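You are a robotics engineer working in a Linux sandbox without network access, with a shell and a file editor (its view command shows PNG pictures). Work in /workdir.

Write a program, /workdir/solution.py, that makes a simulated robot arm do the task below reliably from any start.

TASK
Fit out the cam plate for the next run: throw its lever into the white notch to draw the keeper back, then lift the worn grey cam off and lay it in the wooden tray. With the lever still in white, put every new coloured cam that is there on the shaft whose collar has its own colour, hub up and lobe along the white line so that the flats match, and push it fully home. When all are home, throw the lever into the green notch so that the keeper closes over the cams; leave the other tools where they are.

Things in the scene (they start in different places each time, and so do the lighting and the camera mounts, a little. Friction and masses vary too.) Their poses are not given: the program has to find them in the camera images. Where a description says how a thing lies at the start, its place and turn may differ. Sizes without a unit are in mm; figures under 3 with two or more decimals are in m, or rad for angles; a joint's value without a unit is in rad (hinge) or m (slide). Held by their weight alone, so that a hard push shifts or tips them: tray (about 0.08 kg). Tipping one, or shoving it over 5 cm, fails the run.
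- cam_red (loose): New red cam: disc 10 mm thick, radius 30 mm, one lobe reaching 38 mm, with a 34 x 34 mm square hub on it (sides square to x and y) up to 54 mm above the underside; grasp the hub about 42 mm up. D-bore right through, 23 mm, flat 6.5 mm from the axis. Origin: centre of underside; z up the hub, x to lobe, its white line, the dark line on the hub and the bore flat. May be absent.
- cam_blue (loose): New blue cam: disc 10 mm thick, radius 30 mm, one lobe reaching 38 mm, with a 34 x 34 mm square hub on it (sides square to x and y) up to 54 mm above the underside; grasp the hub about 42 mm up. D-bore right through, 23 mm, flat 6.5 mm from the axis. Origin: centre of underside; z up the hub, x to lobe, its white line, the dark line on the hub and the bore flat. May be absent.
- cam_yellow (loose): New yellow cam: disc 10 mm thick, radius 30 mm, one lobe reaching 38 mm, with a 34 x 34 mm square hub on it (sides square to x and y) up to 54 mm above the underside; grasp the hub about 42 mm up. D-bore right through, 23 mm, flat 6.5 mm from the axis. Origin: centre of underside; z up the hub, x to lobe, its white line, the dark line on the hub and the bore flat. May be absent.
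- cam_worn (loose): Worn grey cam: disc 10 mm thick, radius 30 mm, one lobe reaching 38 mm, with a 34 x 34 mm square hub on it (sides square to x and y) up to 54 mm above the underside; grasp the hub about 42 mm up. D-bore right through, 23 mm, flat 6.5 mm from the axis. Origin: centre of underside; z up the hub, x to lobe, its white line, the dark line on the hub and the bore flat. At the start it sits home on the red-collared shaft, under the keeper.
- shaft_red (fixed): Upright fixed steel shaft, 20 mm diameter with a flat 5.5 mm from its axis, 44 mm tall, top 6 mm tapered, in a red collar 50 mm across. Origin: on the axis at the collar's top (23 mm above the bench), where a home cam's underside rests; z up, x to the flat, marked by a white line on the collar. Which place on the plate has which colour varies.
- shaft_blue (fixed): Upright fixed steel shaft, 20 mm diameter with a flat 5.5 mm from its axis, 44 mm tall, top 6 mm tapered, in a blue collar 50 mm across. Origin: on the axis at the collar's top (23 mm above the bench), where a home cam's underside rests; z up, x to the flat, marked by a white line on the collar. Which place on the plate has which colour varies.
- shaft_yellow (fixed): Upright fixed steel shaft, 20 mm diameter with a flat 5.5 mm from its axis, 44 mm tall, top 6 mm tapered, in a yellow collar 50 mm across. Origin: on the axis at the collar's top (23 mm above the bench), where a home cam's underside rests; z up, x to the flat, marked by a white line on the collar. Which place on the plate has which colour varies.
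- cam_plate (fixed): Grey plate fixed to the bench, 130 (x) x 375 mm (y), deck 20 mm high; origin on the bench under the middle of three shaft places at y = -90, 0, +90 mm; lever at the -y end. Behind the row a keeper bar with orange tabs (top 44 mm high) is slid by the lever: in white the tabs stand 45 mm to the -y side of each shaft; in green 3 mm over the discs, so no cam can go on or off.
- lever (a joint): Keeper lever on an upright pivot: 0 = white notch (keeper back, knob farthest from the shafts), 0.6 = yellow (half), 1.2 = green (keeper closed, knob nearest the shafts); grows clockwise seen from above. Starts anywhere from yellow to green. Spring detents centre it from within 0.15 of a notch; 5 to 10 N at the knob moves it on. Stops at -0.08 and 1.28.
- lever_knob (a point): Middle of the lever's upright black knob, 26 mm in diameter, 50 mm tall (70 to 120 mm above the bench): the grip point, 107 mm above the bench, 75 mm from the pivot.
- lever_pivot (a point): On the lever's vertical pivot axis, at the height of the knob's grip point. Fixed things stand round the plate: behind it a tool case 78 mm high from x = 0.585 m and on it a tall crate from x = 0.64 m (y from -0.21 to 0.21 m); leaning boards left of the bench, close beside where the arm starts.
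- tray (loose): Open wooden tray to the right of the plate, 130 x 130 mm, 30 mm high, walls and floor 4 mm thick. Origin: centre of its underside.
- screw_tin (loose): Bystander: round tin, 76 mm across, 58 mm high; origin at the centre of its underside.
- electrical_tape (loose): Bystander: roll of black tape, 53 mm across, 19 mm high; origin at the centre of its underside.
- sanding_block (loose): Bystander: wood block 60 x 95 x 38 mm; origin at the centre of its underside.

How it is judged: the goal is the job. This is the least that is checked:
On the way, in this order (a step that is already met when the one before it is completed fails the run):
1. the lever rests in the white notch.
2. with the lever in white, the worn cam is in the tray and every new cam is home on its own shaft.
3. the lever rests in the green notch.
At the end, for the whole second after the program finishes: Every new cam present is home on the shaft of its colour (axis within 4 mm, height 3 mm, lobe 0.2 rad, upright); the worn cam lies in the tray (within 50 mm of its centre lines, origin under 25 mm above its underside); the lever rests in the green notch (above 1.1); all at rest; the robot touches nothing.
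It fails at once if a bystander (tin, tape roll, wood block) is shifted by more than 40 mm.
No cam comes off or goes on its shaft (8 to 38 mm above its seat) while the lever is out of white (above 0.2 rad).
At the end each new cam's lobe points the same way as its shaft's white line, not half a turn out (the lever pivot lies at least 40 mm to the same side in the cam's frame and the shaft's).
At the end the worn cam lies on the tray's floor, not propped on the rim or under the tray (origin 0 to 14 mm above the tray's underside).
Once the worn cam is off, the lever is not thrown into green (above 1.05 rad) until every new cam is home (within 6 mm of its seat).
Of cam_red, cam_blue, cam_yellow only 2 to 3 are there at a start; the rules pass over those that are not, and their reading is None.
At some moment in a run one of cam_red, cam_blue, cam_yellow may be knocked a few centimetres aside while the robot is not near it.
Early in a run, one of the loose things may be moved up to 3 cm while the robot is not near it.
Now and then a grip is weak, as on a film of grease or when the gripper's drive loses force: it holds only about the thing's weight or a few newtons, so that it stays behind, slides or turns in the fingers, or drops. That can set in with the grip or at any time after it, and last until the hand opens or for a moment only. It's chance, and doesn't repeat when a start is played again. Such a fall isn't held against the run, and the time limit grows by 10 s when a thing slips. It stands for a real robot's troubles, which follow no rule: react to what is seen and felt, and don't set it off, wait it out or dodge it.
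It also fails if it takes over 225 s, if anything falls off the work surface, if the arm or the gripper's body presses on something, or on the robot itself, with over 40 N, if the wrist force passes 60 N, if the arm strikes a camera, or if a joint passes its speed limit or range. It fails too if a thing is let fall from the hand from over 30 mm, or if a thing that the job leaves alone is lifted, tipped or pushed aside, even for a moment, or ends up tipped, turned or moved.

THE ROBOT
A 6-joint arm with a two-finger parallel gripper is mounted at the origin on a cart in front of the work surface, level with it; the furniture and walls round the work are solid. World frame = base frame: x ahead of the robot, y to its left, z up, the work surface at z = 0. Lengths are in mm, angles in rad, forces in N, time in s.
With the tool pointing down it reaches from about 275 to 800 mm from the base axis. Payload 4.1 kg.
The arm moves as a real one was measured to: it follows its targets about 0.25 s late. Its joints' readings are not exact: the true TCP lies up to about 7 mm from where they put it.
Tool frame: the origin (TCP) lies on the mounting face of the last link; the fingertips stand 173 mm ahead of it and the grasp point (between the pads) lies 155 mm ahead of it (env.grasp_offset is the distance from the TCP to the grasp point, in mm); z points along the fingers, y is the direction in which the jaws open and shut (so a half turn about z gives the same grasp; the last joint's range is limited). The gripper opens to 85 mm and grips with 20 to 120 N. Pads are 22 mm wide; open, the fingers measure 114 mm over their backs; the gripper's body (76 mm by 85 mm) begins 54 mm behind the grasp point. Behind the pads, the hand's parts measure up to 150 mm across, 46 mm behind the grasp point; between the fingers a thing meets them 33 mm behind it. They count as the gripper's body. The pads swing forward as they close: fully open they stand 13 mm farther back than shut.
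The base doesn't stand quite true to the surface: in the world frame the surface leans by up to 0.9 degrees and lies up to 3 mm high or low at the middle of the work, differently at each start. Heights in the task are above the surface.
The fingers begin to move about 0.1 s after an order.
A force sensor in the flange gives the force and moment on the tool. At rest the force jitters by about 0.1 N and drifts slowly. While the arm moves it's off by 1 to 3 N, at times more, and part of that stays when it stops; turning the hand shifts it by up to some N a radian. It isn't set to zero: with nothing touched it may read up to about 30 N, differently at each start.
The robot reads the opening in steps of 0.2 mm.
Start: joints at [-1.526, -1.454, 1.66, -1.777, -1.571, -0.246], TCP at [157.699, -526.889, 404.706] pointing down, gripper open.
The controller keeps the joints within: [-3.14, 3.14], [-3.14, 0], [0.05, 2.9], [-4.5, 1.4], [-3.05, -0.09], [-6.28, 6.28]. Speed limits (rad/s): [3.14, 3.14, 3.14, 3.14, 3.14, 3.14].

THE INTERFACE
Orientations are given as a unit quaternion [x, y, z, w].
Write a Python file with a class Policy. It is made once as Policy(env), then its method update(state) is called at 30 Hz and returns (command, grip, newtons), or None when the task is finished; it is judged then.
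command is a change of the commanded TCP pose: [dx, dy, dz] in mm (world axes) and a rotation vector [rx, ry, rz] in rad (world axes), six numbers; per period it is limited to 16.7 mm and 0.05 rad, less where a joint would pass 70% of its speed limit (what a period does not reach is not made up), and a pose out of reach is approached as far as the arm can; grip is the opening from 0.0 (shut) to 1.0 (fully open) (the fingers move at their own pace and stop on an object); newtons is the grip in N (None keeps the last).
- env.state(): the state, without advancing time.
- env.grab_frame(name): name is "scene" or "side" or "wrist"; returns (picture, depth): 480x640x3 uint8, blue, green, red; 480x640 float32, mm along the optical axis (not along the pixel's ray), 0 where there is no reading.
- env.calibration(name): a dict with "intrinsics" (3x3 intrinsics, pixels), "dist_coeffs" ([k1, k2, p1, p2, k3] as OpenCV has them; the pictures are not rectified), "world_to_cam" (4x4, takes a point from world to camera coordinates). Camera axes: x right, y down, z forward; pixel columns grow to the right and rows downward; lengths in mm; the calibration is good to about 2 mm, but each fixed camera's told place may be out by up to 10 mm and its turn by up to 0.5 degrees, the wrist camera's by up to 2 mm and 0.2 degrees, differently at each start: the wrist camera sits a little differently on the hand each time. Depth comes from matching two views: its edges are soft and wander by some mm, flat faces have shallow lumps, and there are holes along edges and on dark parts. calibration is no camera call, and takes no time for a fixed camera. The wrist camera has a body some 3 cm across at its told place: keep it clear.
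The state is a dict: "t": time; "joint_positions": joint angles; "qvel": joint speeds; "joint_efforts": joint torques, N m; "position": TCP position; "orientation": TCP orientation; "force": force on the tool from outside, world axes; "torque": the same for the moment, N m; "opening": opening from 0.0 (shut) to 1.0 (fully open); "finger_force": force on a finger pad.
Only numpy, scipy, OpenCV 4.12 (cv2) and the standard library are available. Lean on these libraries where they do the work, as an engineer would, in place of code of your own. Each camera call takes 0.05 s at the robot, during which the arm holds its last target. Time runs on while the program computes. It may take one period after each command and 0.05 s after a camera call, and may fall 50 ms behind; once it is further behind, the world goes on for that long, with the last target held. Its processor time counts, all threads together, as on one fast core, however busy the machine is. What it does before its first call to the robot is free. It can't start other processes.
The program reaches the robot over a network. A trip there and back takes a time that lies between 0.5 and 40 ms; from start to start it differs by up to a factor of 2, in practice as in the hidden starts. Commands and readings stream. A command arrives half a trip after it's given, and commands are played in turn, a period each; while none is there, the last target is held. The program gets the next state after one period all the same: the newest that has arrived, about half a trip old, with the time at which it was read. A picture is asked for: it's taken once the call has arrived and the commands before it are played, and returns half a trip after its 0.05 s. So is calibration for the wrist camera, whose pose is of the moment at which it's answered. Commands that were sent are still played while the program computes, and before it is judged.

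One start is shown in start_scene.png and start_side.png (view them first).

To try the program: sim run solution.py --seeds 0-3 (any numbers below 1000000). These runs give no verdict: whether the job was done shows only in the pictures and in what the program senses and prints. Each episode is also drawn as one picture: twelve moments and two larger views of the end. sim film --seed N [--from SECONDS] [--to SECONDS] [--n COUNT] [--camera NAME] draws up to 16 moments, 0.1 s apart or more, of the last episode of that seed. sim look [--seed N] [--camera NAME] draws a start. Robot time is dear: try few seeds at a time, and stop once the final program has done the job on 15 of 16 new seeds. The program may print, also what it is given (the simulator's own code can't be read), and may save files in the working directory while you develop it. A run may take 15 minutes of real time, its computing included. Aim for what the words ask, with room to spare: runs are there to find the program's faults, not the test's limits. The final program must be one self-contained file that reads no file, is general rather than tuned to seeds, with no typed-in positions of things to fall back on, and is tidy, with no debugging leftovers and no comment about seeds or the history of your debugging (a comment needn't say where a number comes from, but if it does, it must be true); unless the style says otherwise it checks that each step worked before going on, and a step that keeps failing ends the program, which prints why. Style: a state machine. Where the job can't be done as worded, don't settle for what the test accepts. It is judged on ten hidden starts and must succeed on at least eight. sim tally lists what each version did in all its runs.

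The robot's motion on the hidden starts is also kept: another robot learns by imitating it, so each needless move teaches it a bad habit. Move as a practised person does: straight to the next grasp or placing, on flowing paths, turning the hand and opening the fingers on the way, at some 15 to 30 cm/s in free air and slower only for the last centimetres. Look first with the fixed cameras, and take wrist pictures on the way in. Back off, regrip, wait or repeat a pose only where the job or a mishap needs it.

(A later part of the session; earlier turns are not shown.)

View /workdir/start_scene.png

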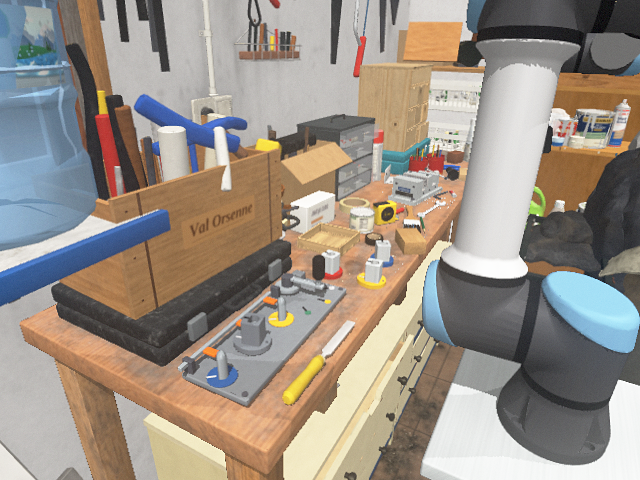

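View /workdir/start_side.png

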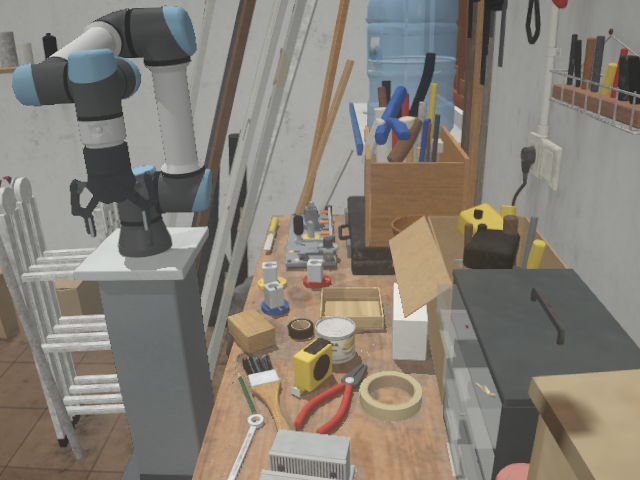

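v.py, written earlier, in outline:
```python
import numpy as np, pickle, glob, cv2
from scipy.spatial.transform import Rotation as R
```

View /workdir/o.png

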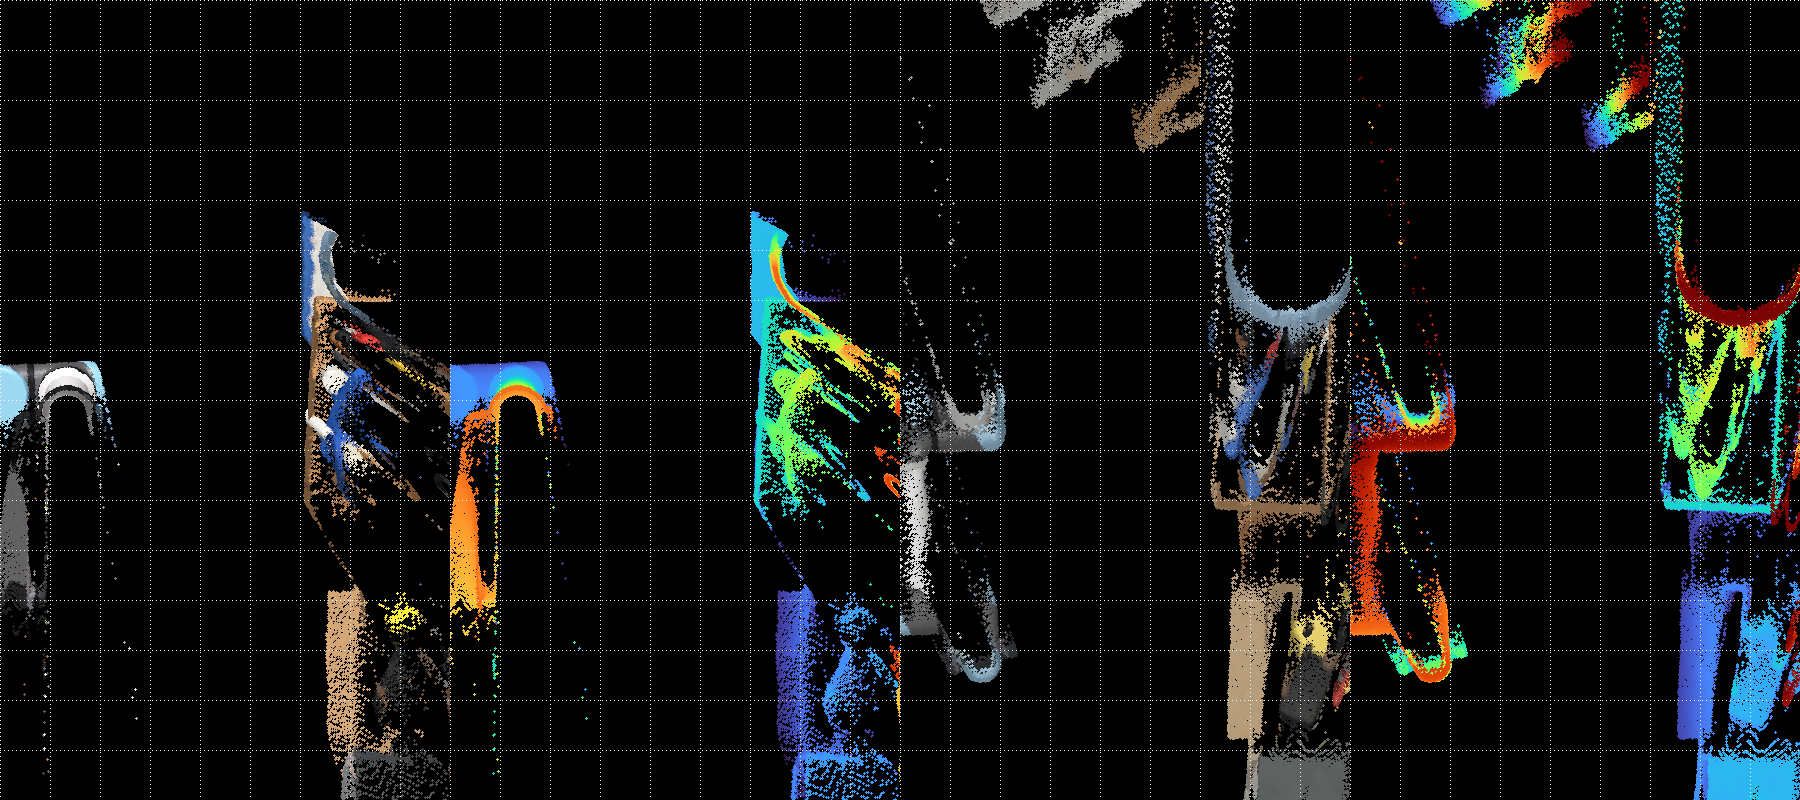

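```bash
cd /workdir; cat > survey.py <<'E'
import numpy as np, pickle, time
from scipy.spatial.transform import Rotation as R
def rot(y): return R.from_euler('z',y)*R.from_euler('x',np.pi)
class Policy:
    def __init__(s, env):
        s.env=env; st=env.state(); s.p=st['position'].copy(); s.r=R.from_quat(st['orientation'])
        s.log=[];s.fr=[];s.g=s.run();s.grip=1.
    def snap(s,n,tag):
        a=s.env.state();f=s.env.grab_frame(n);b=s.env.state();c=s.env.calibration(n);e=s.env.state()
        s.fr.append(dict(n=n,tag=tag,a=a,b=b,e=e,f=f,c=c))
    def go(s,p,y,v=220,snaps=()):
        p=np.array(p,float);d=p-s.p;rv=(rot(y)*s.r.inv()).as_rotvec()
        n=int(max(np.linalg.norm(d)/v*1.5,np.linalg.norm(rv)*1.4,.5)*30);u=np.linspace(0,1,n+1);w=np.diff(3*u*u-2*u**3)
        for i,k in enumerate(w):
            s.p=s.p+d*k;s.r=R.from_rotvec(rv*k)*s.r
            yield np.r_[d*k,rv*k]
            if any(int(f*n)==i for f in snaps): s.snap('wrist','mov')
        for i in range(18): yield np.zeros(6)
        s.snap('wrist','still')
    def run(s):
        s.snap('scene','s');s.snap('side','s')
        yield from s.go((430,-300,380),-.6,snaps=(.7,))
        s.grip=.7
        yield from s.go((440,-280,290),0)
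        yield from s.go((430,-50,340),0,snaps=(.3,.5,.7,.95))
        s.snap('scene','s')
        yield from s.go((460,100,330),0,snaps=(.5,))
        yield from s.go((465,110,270),0)
        pickle.dump((s.log,s.fr),open(f'd/w{time.time_ns()}.pkl','wb'))
    def update(s, st):
        s.log.append((st,s.p.copy()))
        c=next(s.g,None)
        return None if c is None else (c,s.grip,40)
E
time sim run survey.py --seeds 0-2; ls d pics
cat > v3.py <<'E'
from v import *
fs=sorted(glob.glob('d/w*.pkl'))
log,fr=pickle.load(open(fs[0],'rb'))
W=[f for f in fr if f['n']=='wrist']
for f in fr: print(f['n'],f['tag'],f['a']['t'],f['b']['t'],f['e']['t'],f['a']['position'],f['b']['position'],f['e']['position'],np.linalg.inv(f['c']['world_to_cam'])[:3,3])
S=[f for f in W if f['tag']=='still']+[W[4]]
cv2.imwrite('a.png',np.vstack([np.hstack([f['f'][0] for f in S[i:i+3]]) for i in (0,3)]))
def hm(f):
    z=cloud(f['f'],f['c'])[...,2];h=cv2.applyColorMap(np.clip((z+10)*2,0,255).astype(np.uint8),cv2.COLORMAP_TURBO);h[f['f'][1]==0]=0;return h
cv2.imwrite('b.png',np.vstack([np.hstack([hm(f) for f in S[i:i+3]]) for i in (0,3)]))
E
python3 v3.py
```

View /workdir/a.png

View /workdir/b.png

```text
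seed 0: ran (11.81 s, 0.05 s of it while the program computed)
  peaks (forces smoothed over 0.04 s; joint_speed as a share of its limit): {'wrist_N': 0.79, 'joint_speed': 0.28}
seed 1: ran (11.77 s)
  peaks (forces smoothed over 0.04 s; joint_speed as a share of its limit): {'wrist_N': 0.83, 'joint_speed': 0.28}
seed 2: ran (11.87 s)
  peaks (forces smoothed over 0.04 s; joint_speed as a share of its limit): {'wrist_N': 0.86, 'joint_speed': 0.28}
seed 0 drawn, picture: /workdir/pics/film_9_0.png
seed 1 drawn, picture: /workdir/pics/film_9_1.png
seed 2 drawn, picture: /workdir/pics/film_9_2.png
3 run
d:
s1799217799232673272.pkl
s1799217799430484440.pkl
s1799217799719376894.pkl
s1799217800030647998.pkl
s1799217812602788024.pkl
s1799217812750750602.pkl
w1799217992816076853.pkl
w1799217992871658193.pkl
w1799217997589941842.pkl

pics:
film_9_0.png
film_9_1.png
film_9_2.png
scene s 0.0 0.0583 0.0583 [ 157.699 -526.889  404.708] [ 157.699 -526.889  404.708] [ 157.699 -526.889  404.708] [121.852 587.66  480.16 ]
side s 0.0583 0.125 0.125 [ 157.699 -526.889  404.708] [ 157.699 -526.889  404.708] [ 157.699 -526.889  404.708] [  569.166 -1422.882   600.895]
wrist mov 1.825 1.8917 1.9083 [ 335.135 -380.23   388.678] [ 345.671 -371.415  387.722] [ 348.235 -369.261  387.494] [ 411.143 -409.134  358.124]
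wrist still 3.2083 3.2667 3.2833 [ 429.893 -300.094  380.009] [ 429.933 -300.058  380.002] [ 429.94  -300.048  380.002] [ 499.661 -326.25   350.635]
wrist still 4.7167 4.7833 4.8 [ 439.98  -280.056  290.228] [ 439.986 -280.035  290.128] [ 439.989 -280.03   290.116] [ 512.337 -262.338  260.745]
wrist mov 5.3 5.3667 5.3833 [ 439.328 -261.868  293.95 ] [ 439.063 -253.792  295.734] [ 438.988 -251.584  296.221] [ 511.32  -233.845  266.845]
wrist mov 5.7167 5.7833 5.8 [ 437.328 -207.457  305.881] [ 436.923 -195.123  308.592] [ 436.81  -191.937  309.292] [ 509.145 -174.197  279.916]
wrist mov 6.1 6.1667 6.175 [ 434.727 -144.244  319.605] [ 434.272 -132.117  322.247] [ 434.211 -130.588  322.583] [ 506.485 -111.326  293.542]
wrist mov 6.575 6.6417 6.6583 [431.525 -75.197 334.57 ] [431.143 -67.83  336.173] [431.055 -66.19  336.528] [503.388 -48.427 307.169]
wrist still 7.325 7.3917 7.4083 [430.006 -50.103 339.977] [430.005 -50.059 339.984] [430.003 -50.053 339.988] [502.337 -32.301 310.62 ]
scene s 7.4083 7.475 7.475 [430.003 -50.053 339.988] [430.002 -50.031 339.992] [430.002 -50.031 339.992] [121.852 587.66  480.16 ]
wrist mov 8.0083 8.075 8.0917 [436.617 -19.103 337.933] [439.044  -7.727 337.194] [439.679  -4.723 337.002] [512.017  13.005 307.636]
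wrist still 9.1917 9.2583 9.275 [459.956  99.725 330.015] [459.972  99.843 330.007] [459.98   99.859 330.009] [532.309 117.614 300.638]
wrist still 10.375 10.4417 10.4583 [464.982 109.943 270.318] [464.99  109.965 270.183] [464.995 109.97  270.159] [537.324 127.724 240.789]

real	0m51.780s
user	0m0.059s
sys	0m0.016s
```

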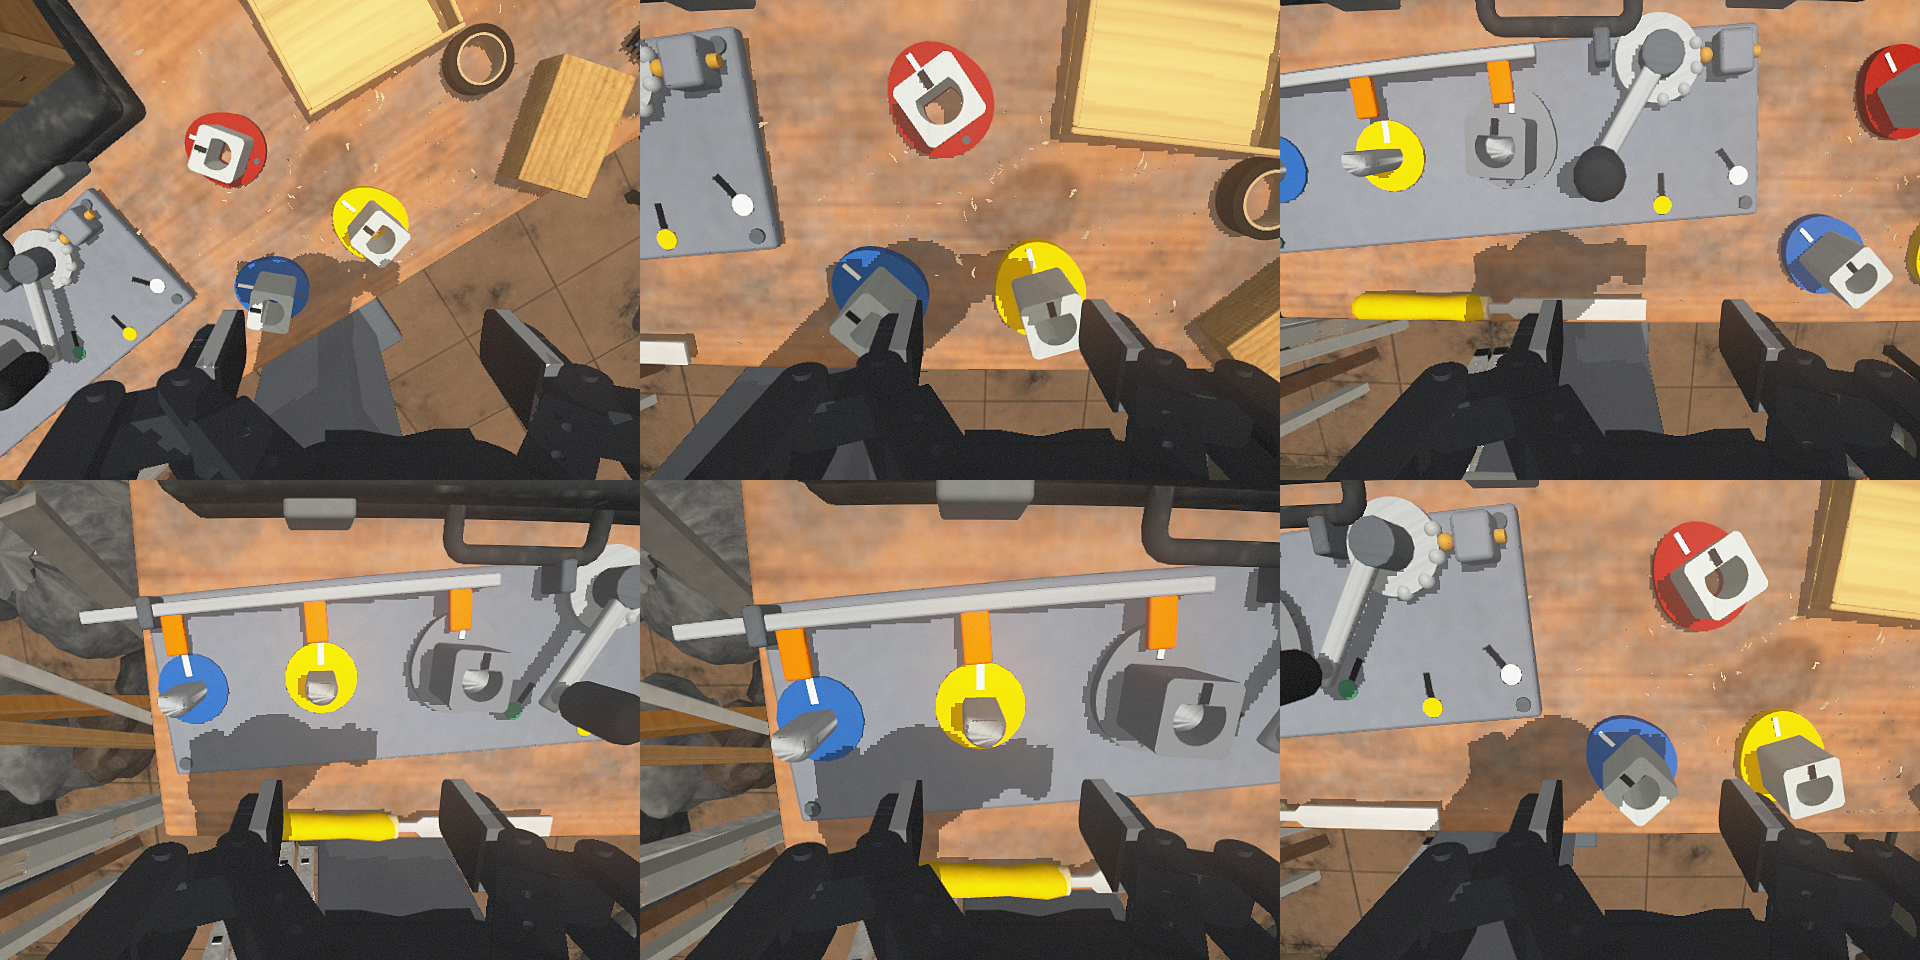

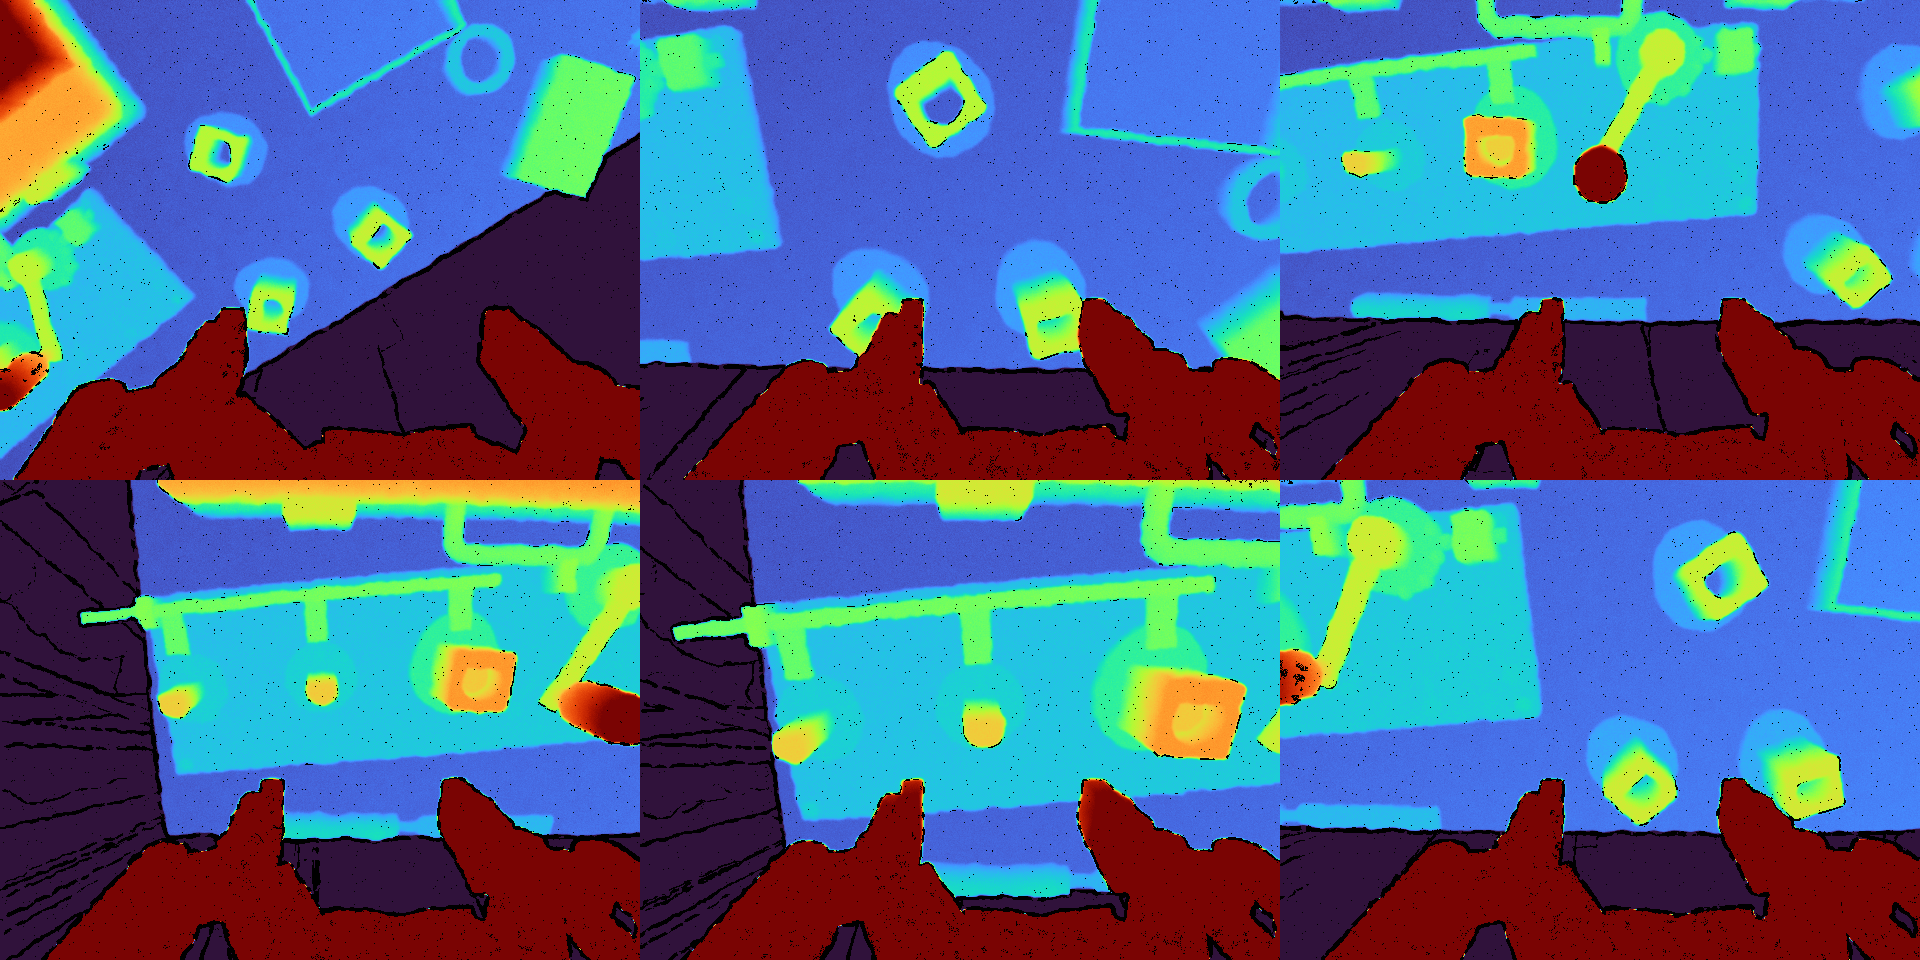

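```bash
cd /workdir; cat > v4.py <<'E'
from v import *
from scipy.optimize import least_squares
def TT(st):
    T=np.eye(4);T[:3,:3]=R.from_quat(st['orientation']).as_matrix();T[:3,3]=st['position'];return T
def plane(P,d):
    p=P[::4,::4][(d[::4,::4]>0)];p=p[(abs(p[:,2])<14)&(p[:,0]>340)]
    c=np.array([0,0,np.median(p[:,2])]);A=np.c_[p[:,:2]-[450,-100],np.ones(len(p))]
    for t in (6,3,2,1.2,1):
        m=abs(A@c-p[:,2])<t;c=np.linalg.lstsq(A[m],p[m,2],rcond=None)[0]
    return c,np.std((A@c-p[:,2])[m])
def ortho(f,z,c,x0=330,x1=660,y0=-420,y1=260,s=2):
    X,Y=np.meshgrid(np.arange(x1,x0,-1/s),np.arange(y1,y0,-1/s),indexing='ij')
    Z=z+c[0]*(X-450)+c[1]*(Y+100)+c[2];T=f['c']['world_to_cam'];p=np.dstack([X,Y,Z])@T[:3,:3].T+T[:3,3]
    n=p[...,:2]/p[...,2:];n*=1+f['c']['dist_coeffs'][0]*np.minimum((n**2).sum(-1,keepdims=True),3);K=f['c']['intrinsics']
    return cv2.remap(f['f'][0],(n*K[0,0]+K[:2,2]).astype('f4'),None,1),X,Y
for fn in sorted(glob.glob('d/w*.pkl')):
    log,fr=pickle.load(open(fn,'rb'));W=[f for f in fr if f['n']=='wrist']
    S=[f for f in W if f['tag']=='still'];HC=np.linalg.inv(TT(S[-1]['e']))@np.linalg.inv(S[-1]['c']['world_to_cam'])
    print(fn,HC[:3,3])
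    for f in W:
        f['c']['world_to_cam']=np.linalg.inv(TT(f['a'])@HC)
        P=cloud(f['f'],f['c']);d=f['f'][1];c,sd=plane(P,d);h=P[...,2]-(c[0]*(P[...,0]-450)+c[1]*(P[...,1]+100)+c[2])
        out=[]
        for lo,hi in ((50,58),(73,81),(112,124)):
            m=((h>lo)&(h<hi)&(d>0)&(P[...,0]<560)).astype('u1');m=cv2.morphologyEx(m,cv2.MORPH_CLOSE,np.ones((3,3)))*(d>0)
            n,l,s,_=cv2.connectedComponentsWithStats(m.astype('u1'))
            for i in range(1,n):
                if s[i,4]<500: continue
                q=P[(l==i)&(h>lo)&(h<hi)];r=cv2.minAreaRect(q[:,:2].astype('f4'))
                if 22<min(r[1]) and max(r[1])<40: out.append('(%.1f %.1f h%.1f %.0fx%.0f)'%(*r[0],np.median(h[l==i]),*r[1]))
        print(f['tag'],'dt %.3f'%(f['b']['t']-f['a']['t']),(f['b']['position']-f['a']['position']).round(1),(c*[1000,1000,1]).round(1),round(sd,2),*out)
        f['pl']=c
    cv2.imwrite('o.png',np.vstack([ortho(S[2],20,S[2]['pl'])[0],ortho(S[2],58,S[2]['pl'])[0]]))
ts=np.array([l[0]['t'] for l in log]);y=np.array([[l[0]['position'][1],l[1][1]] for l in log]);print(np.c_[ts,y][255:290]);print(np.array([l[0]['force'] for l in log])[::10])
E
python3 v4.py
```

View /workdir/o.png

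```text
d/w1799217992816076853.pkl [ 72.33  -17.753  29.368]
mov dt 0.067 [10.5  8.8 -1. ] [-16.1  -8.8   2.4] 0.52 (520.1 -257.6 h53.5 37x35) (399.5 -321.0 h53.6 34x35) (398.0 -216.4 h53.5 37x36)
still dt 0.058 [ 0.  0. -0.] [-14.8  -9.4   3.2] 0.52 (522.6 -255.2 h53.6 34x33) (402.8 -319.0 h53.6 34x34) (400.5 -214.0 h53.6 33x38)
still dt 0.067 [ 0.   0.  -0.1] [-13.9 -10.4   3.2] 0.5 (523.5 -254.7 h53.7 33x34) (405.2 -208.9 h53.8 22x38) (402.9 -318.6 h53.7 37x33)
mov dt 0.067 [-0.3  8.1  1.8] [-14.   -9.8   2.9] 0.5 (523.1 -256.7 h53.8 34x34) (401.6 -216.3 h53.8 35x37) (403.2 -320.6 h53.7 37x35)
mov dt 0.067 [-0.4 12.3  2.7] [-14.   -9.4   3. ] 0.51 (523.8 -258.1 h53.7 34x35) (400.9 -217.1 h53.7 36x35) (403.0 -321.1 h53.6 37x36)
mov dt 0.067 [-0.5 12.1  2.6] [-13.5  -9.4   3.5] 0.5 (524.3 -258.1 h53.8 36x37) (401.4 -216.3 h53.8 37x33) (403.5 -319.7 h53.5 36x34) (488.7 22.3 h76.7 38x33) (477.7 -37.1 h119.4 24x25)
mov dt 0.067 [-0.4  7.4  1.6] [-12.2  -9.4   4.3] 0.51 (402.2 -215.7 h53.5 36x35) (489.3 22.3 h76.8 35x33) (478.1 -36.5 h119.5 24x23)
still dt 0.067 [-0.  0.  0.] [-11.3  -9.3   5. ] 0.51 (402.0 -214.3 h53.6 38x35) (489.6 24.4 h76.8 35x33) (478.5 -34.1 h119.5 24x24)
mov dt 0.067 [ 2.4 11.4 -0.7] [-10.4  -9.1   5.3] 0.51 (401.8 -216.6 h53.5 38x34) (489.4 21.8 h76.8 34x34) (478.1 -36.3 h119.5 25x23)
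still dt 0.067 [ 0.   0.1 -0. ] [-7.8 -7.9  6.1] 0.51 (490.4 24.5 h76.7 36x34)
still dt 0.067 [ 0.   0.  -0.1] [-8.  -7.8  6.1] 0.51 (490.5 24.3 h76.7 37x35) (460.5 76.2 h118.6 22x30)
d/w1799217992871658193.pkl [ 72.333 -17.753  29.364]
mov dt 0.067 [10.5  8.8 -1. ] [0.2 1.  6.1] 0.51 (387.5 -335.5 h53.7 34x35) (389.1 -225.9 h53.5 33x37)
still dt 0.067 [ 0.  0. -0.] [-0.8  1.3  6.6] 0.52 (390.9 -333.5 h53.6 34x35) (391.6 -223.7 h53.6 35x37)
still dt 0.067 [ 0.   0.  -0.1] [-1.9  1.3  6.7] 0.51
mov dt 0.067 [-0.3  8.1  1.8] [-2.   1.3  6.3] 0.5
mov dt 0.067 [-0.4 12.3  2.7] [-1.2  1.6  6.3] 0.51 (392.1 -337.2 h53.7 39x35) (393.3 -227.9 h53.7 36x34)
mov dt 0.067 [-0.5 12.2  2.7] [-0.5  1.7  6.6] 0.51 (452.6 -57.5 h119.4 25x25)
mov dt 0.067 [-0.4  7.3  1.6] [0.8 1.8 7.3] 0.51 (394.6 -226.4 h53.7 37x37) (484.7 89.5 h76.7 34x37) (453.3 -56.1 h119.5 24x24)
still dt 0.067 [-0.  0.  0.] [0.9 1.8 7.9] 0.5 (394.2 -225.0 h53.6 36x38) (484.6 91.5 h76.7 33x37) (453.6 -53.9 h119.5 24x24)
mov dt 0.067 [ 2.4 11.4 -0.7] [1.7 2.  8.3] 0.51 (484.8 88.4 h76.7 33x36) (453.1 -56.8 h119.3 25x23)
still dt 0.067 [ 0.   0.1 -0. ] [4.7 3.1 8.7] 0.52 (485.8 90.9 h76.7 36x34)
still dt 0.067 [ 0.   0.  -0.1] [4.8 3.2 8.7] 0.5 (485.8 91.2 h76.8 36x35) (464.9 74.2 h118.8 24x24)
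d/w1799217997589941842.pkl [ 72.338 -17.754  29.367]
mov dt 0.067 [10.5  8.8 -1. ] [-2.  -0.3  1. ] 0.51 (412.6 -386.6 h53.5 33x33) (524.5 -261.1 h53.4 36x35)
still dt 0.067 [ 0.  0. -0.] [ 0.2 -0.7  2. ] 0.52 (527.9 -258.1 h53.5 34x33) (416.7 -384.4 h53.4 36x32)
still dt 0.067 [ 0.   0.  -0.1] [ 2.1 -1.8  2. ] 0.5 (529.6 -258.0 h53.7 34x34) (417.6 -384.2 h53.5 37x35)
mov dt 0.075 [-0.3  9.2  2. ] [ 1.8 -1.1  1.5] 0.5 (529.3 -261.1 h53.7 33x34) (417.0 -387.6 h53.5 37x36)
mov dt 0.075 [-0.5 13.9  3. ] [ 2.  -0.8  1.7] 0.51 (529.4 -262.6 h53.7 35x34) (414.7 -380.2 h53.5 39x23) (441.2 -60.1 h119.0 23x26)
mov dt 0.075 [-0.5 13.5  3. ] [ 2.6 -0.6  2.7] 0.51 (529.7 -261.6 h53.7 37x34) (441.4 -56.8 h119.4 24x25)
mov dt 0.067 [-0.4  7.3  1.6] [ 4.2 -0.4  3.6] 0.51 (471.4 89.8 h76.6 36x36) (442.6 -55.9 h119.3 24x25)
still dt 0.067 [-0.  0.  0.] [ 5.1 -0.3  4.3] 0.52 (471.6 91.7 h76.6 36x36) (442.3 -54.2 h119.3 25x23)
mov dt 0.075 [ 2.7 12.9 -0.8] [ 5.6 -0.2  4.8] 0.52 (471.4 89.1 h76.7 34x36) (441.5 -56.7 h119.3 25x24)
still dt 0.067 [ 0.   0.1 -0. ] [8.  0.7 5.8] 0.51 (472.7 92.1 h76.7 36x34)
still dt 0.067 [ 0.   0.  -0.1] [8.5 1.  5.8] 0.5 (472.1 92.7 h76.8 36x34) (460.1 74.2 h118.6 26x28)
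[[  9.608 100.411 104.501]
 [  9.642 100.723 105.499]
 [  9.675 101.145 106.48 ]
 [  9.708 101.656 107.407]
 [  9.742 102.258 108.246]
 [  9.775 102.935 108.96 ]
 [  9.808 103.665 109.514]
 [  9.842 104.429 109.873]
 [  9.875 105.202 110.   ]
 [  9.908 105.957 110.   ]
 [  9.942 106.666 110.   ]
 [  9.975 107.298 110.   ]
 [ 10.008 107.835 110.   ]
 [ 10.042 108.288 110.   ]
 [ 10.075 108.655 110.   ]
 [ 10.108 108.952 110.   ]
 [ 10.142 109.183 110.   ]
 [ 10.175 109.369 110.   ]
 [ 10.208 109.516 110.   ]
 [ 10.242 109.624 110.   ]
 [ 10.275 109.711 110.   ]
 [ 10.308 109.78  110.   ]
 [ 10.342 109.829 110.   ]
 [ 10.375 109.873 110.   ]
 [ 10.408 109.9   110.   ]
 [ 10.442 109.927 110.   ]
 [ 10.475 109.943 110.   ]]
[[-0.193 -1.38  -6.224]
 [-0.083 -1.71  -6.309]
 [-0.719 -1.666 -5.739]
 [-0.149 -2.519 -5.588]
 [ 0.233 -1.159 -7.221]
 [-0.179 -1.066 -6.268]
 [-0.486 -0.455 -6.643]
 [ 0.333 -0.168 -5.819]
 [-0.507 -0.024 -6.955]
 [ 0.025 -0.831 -6.214]
 [-0.174 -0.685 -5.944]
 [ 0.492  0.922 -6.256]
 [-0.21   1.032 -6.506]
 [-0.268  0.605 -5.866]
 [-0.637  0.287 -6.385]
 [-1.085  1.643 -5.897]
 [-1.072  1.192 -5.988]
 [-1.021  1.62  -6.484]
 [ 0.385  1.404 -6.534]
 [-1.088  0.531 -6.264]
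 [-1.285  1.095 -6.02 ]
 [-1.151 -0.11  -6.021]
 [-0.818  0.697 -5.892]
 [-0.176  1.221 -6.404]
 [-1.017  0.625 -5.997]
 [-0.739  0.337 -6.262]
 [-0.758  0.342 -5.955]
 [-0.464  0.479 -6.839]
 [-0.239  0.704 -6.199]]
```

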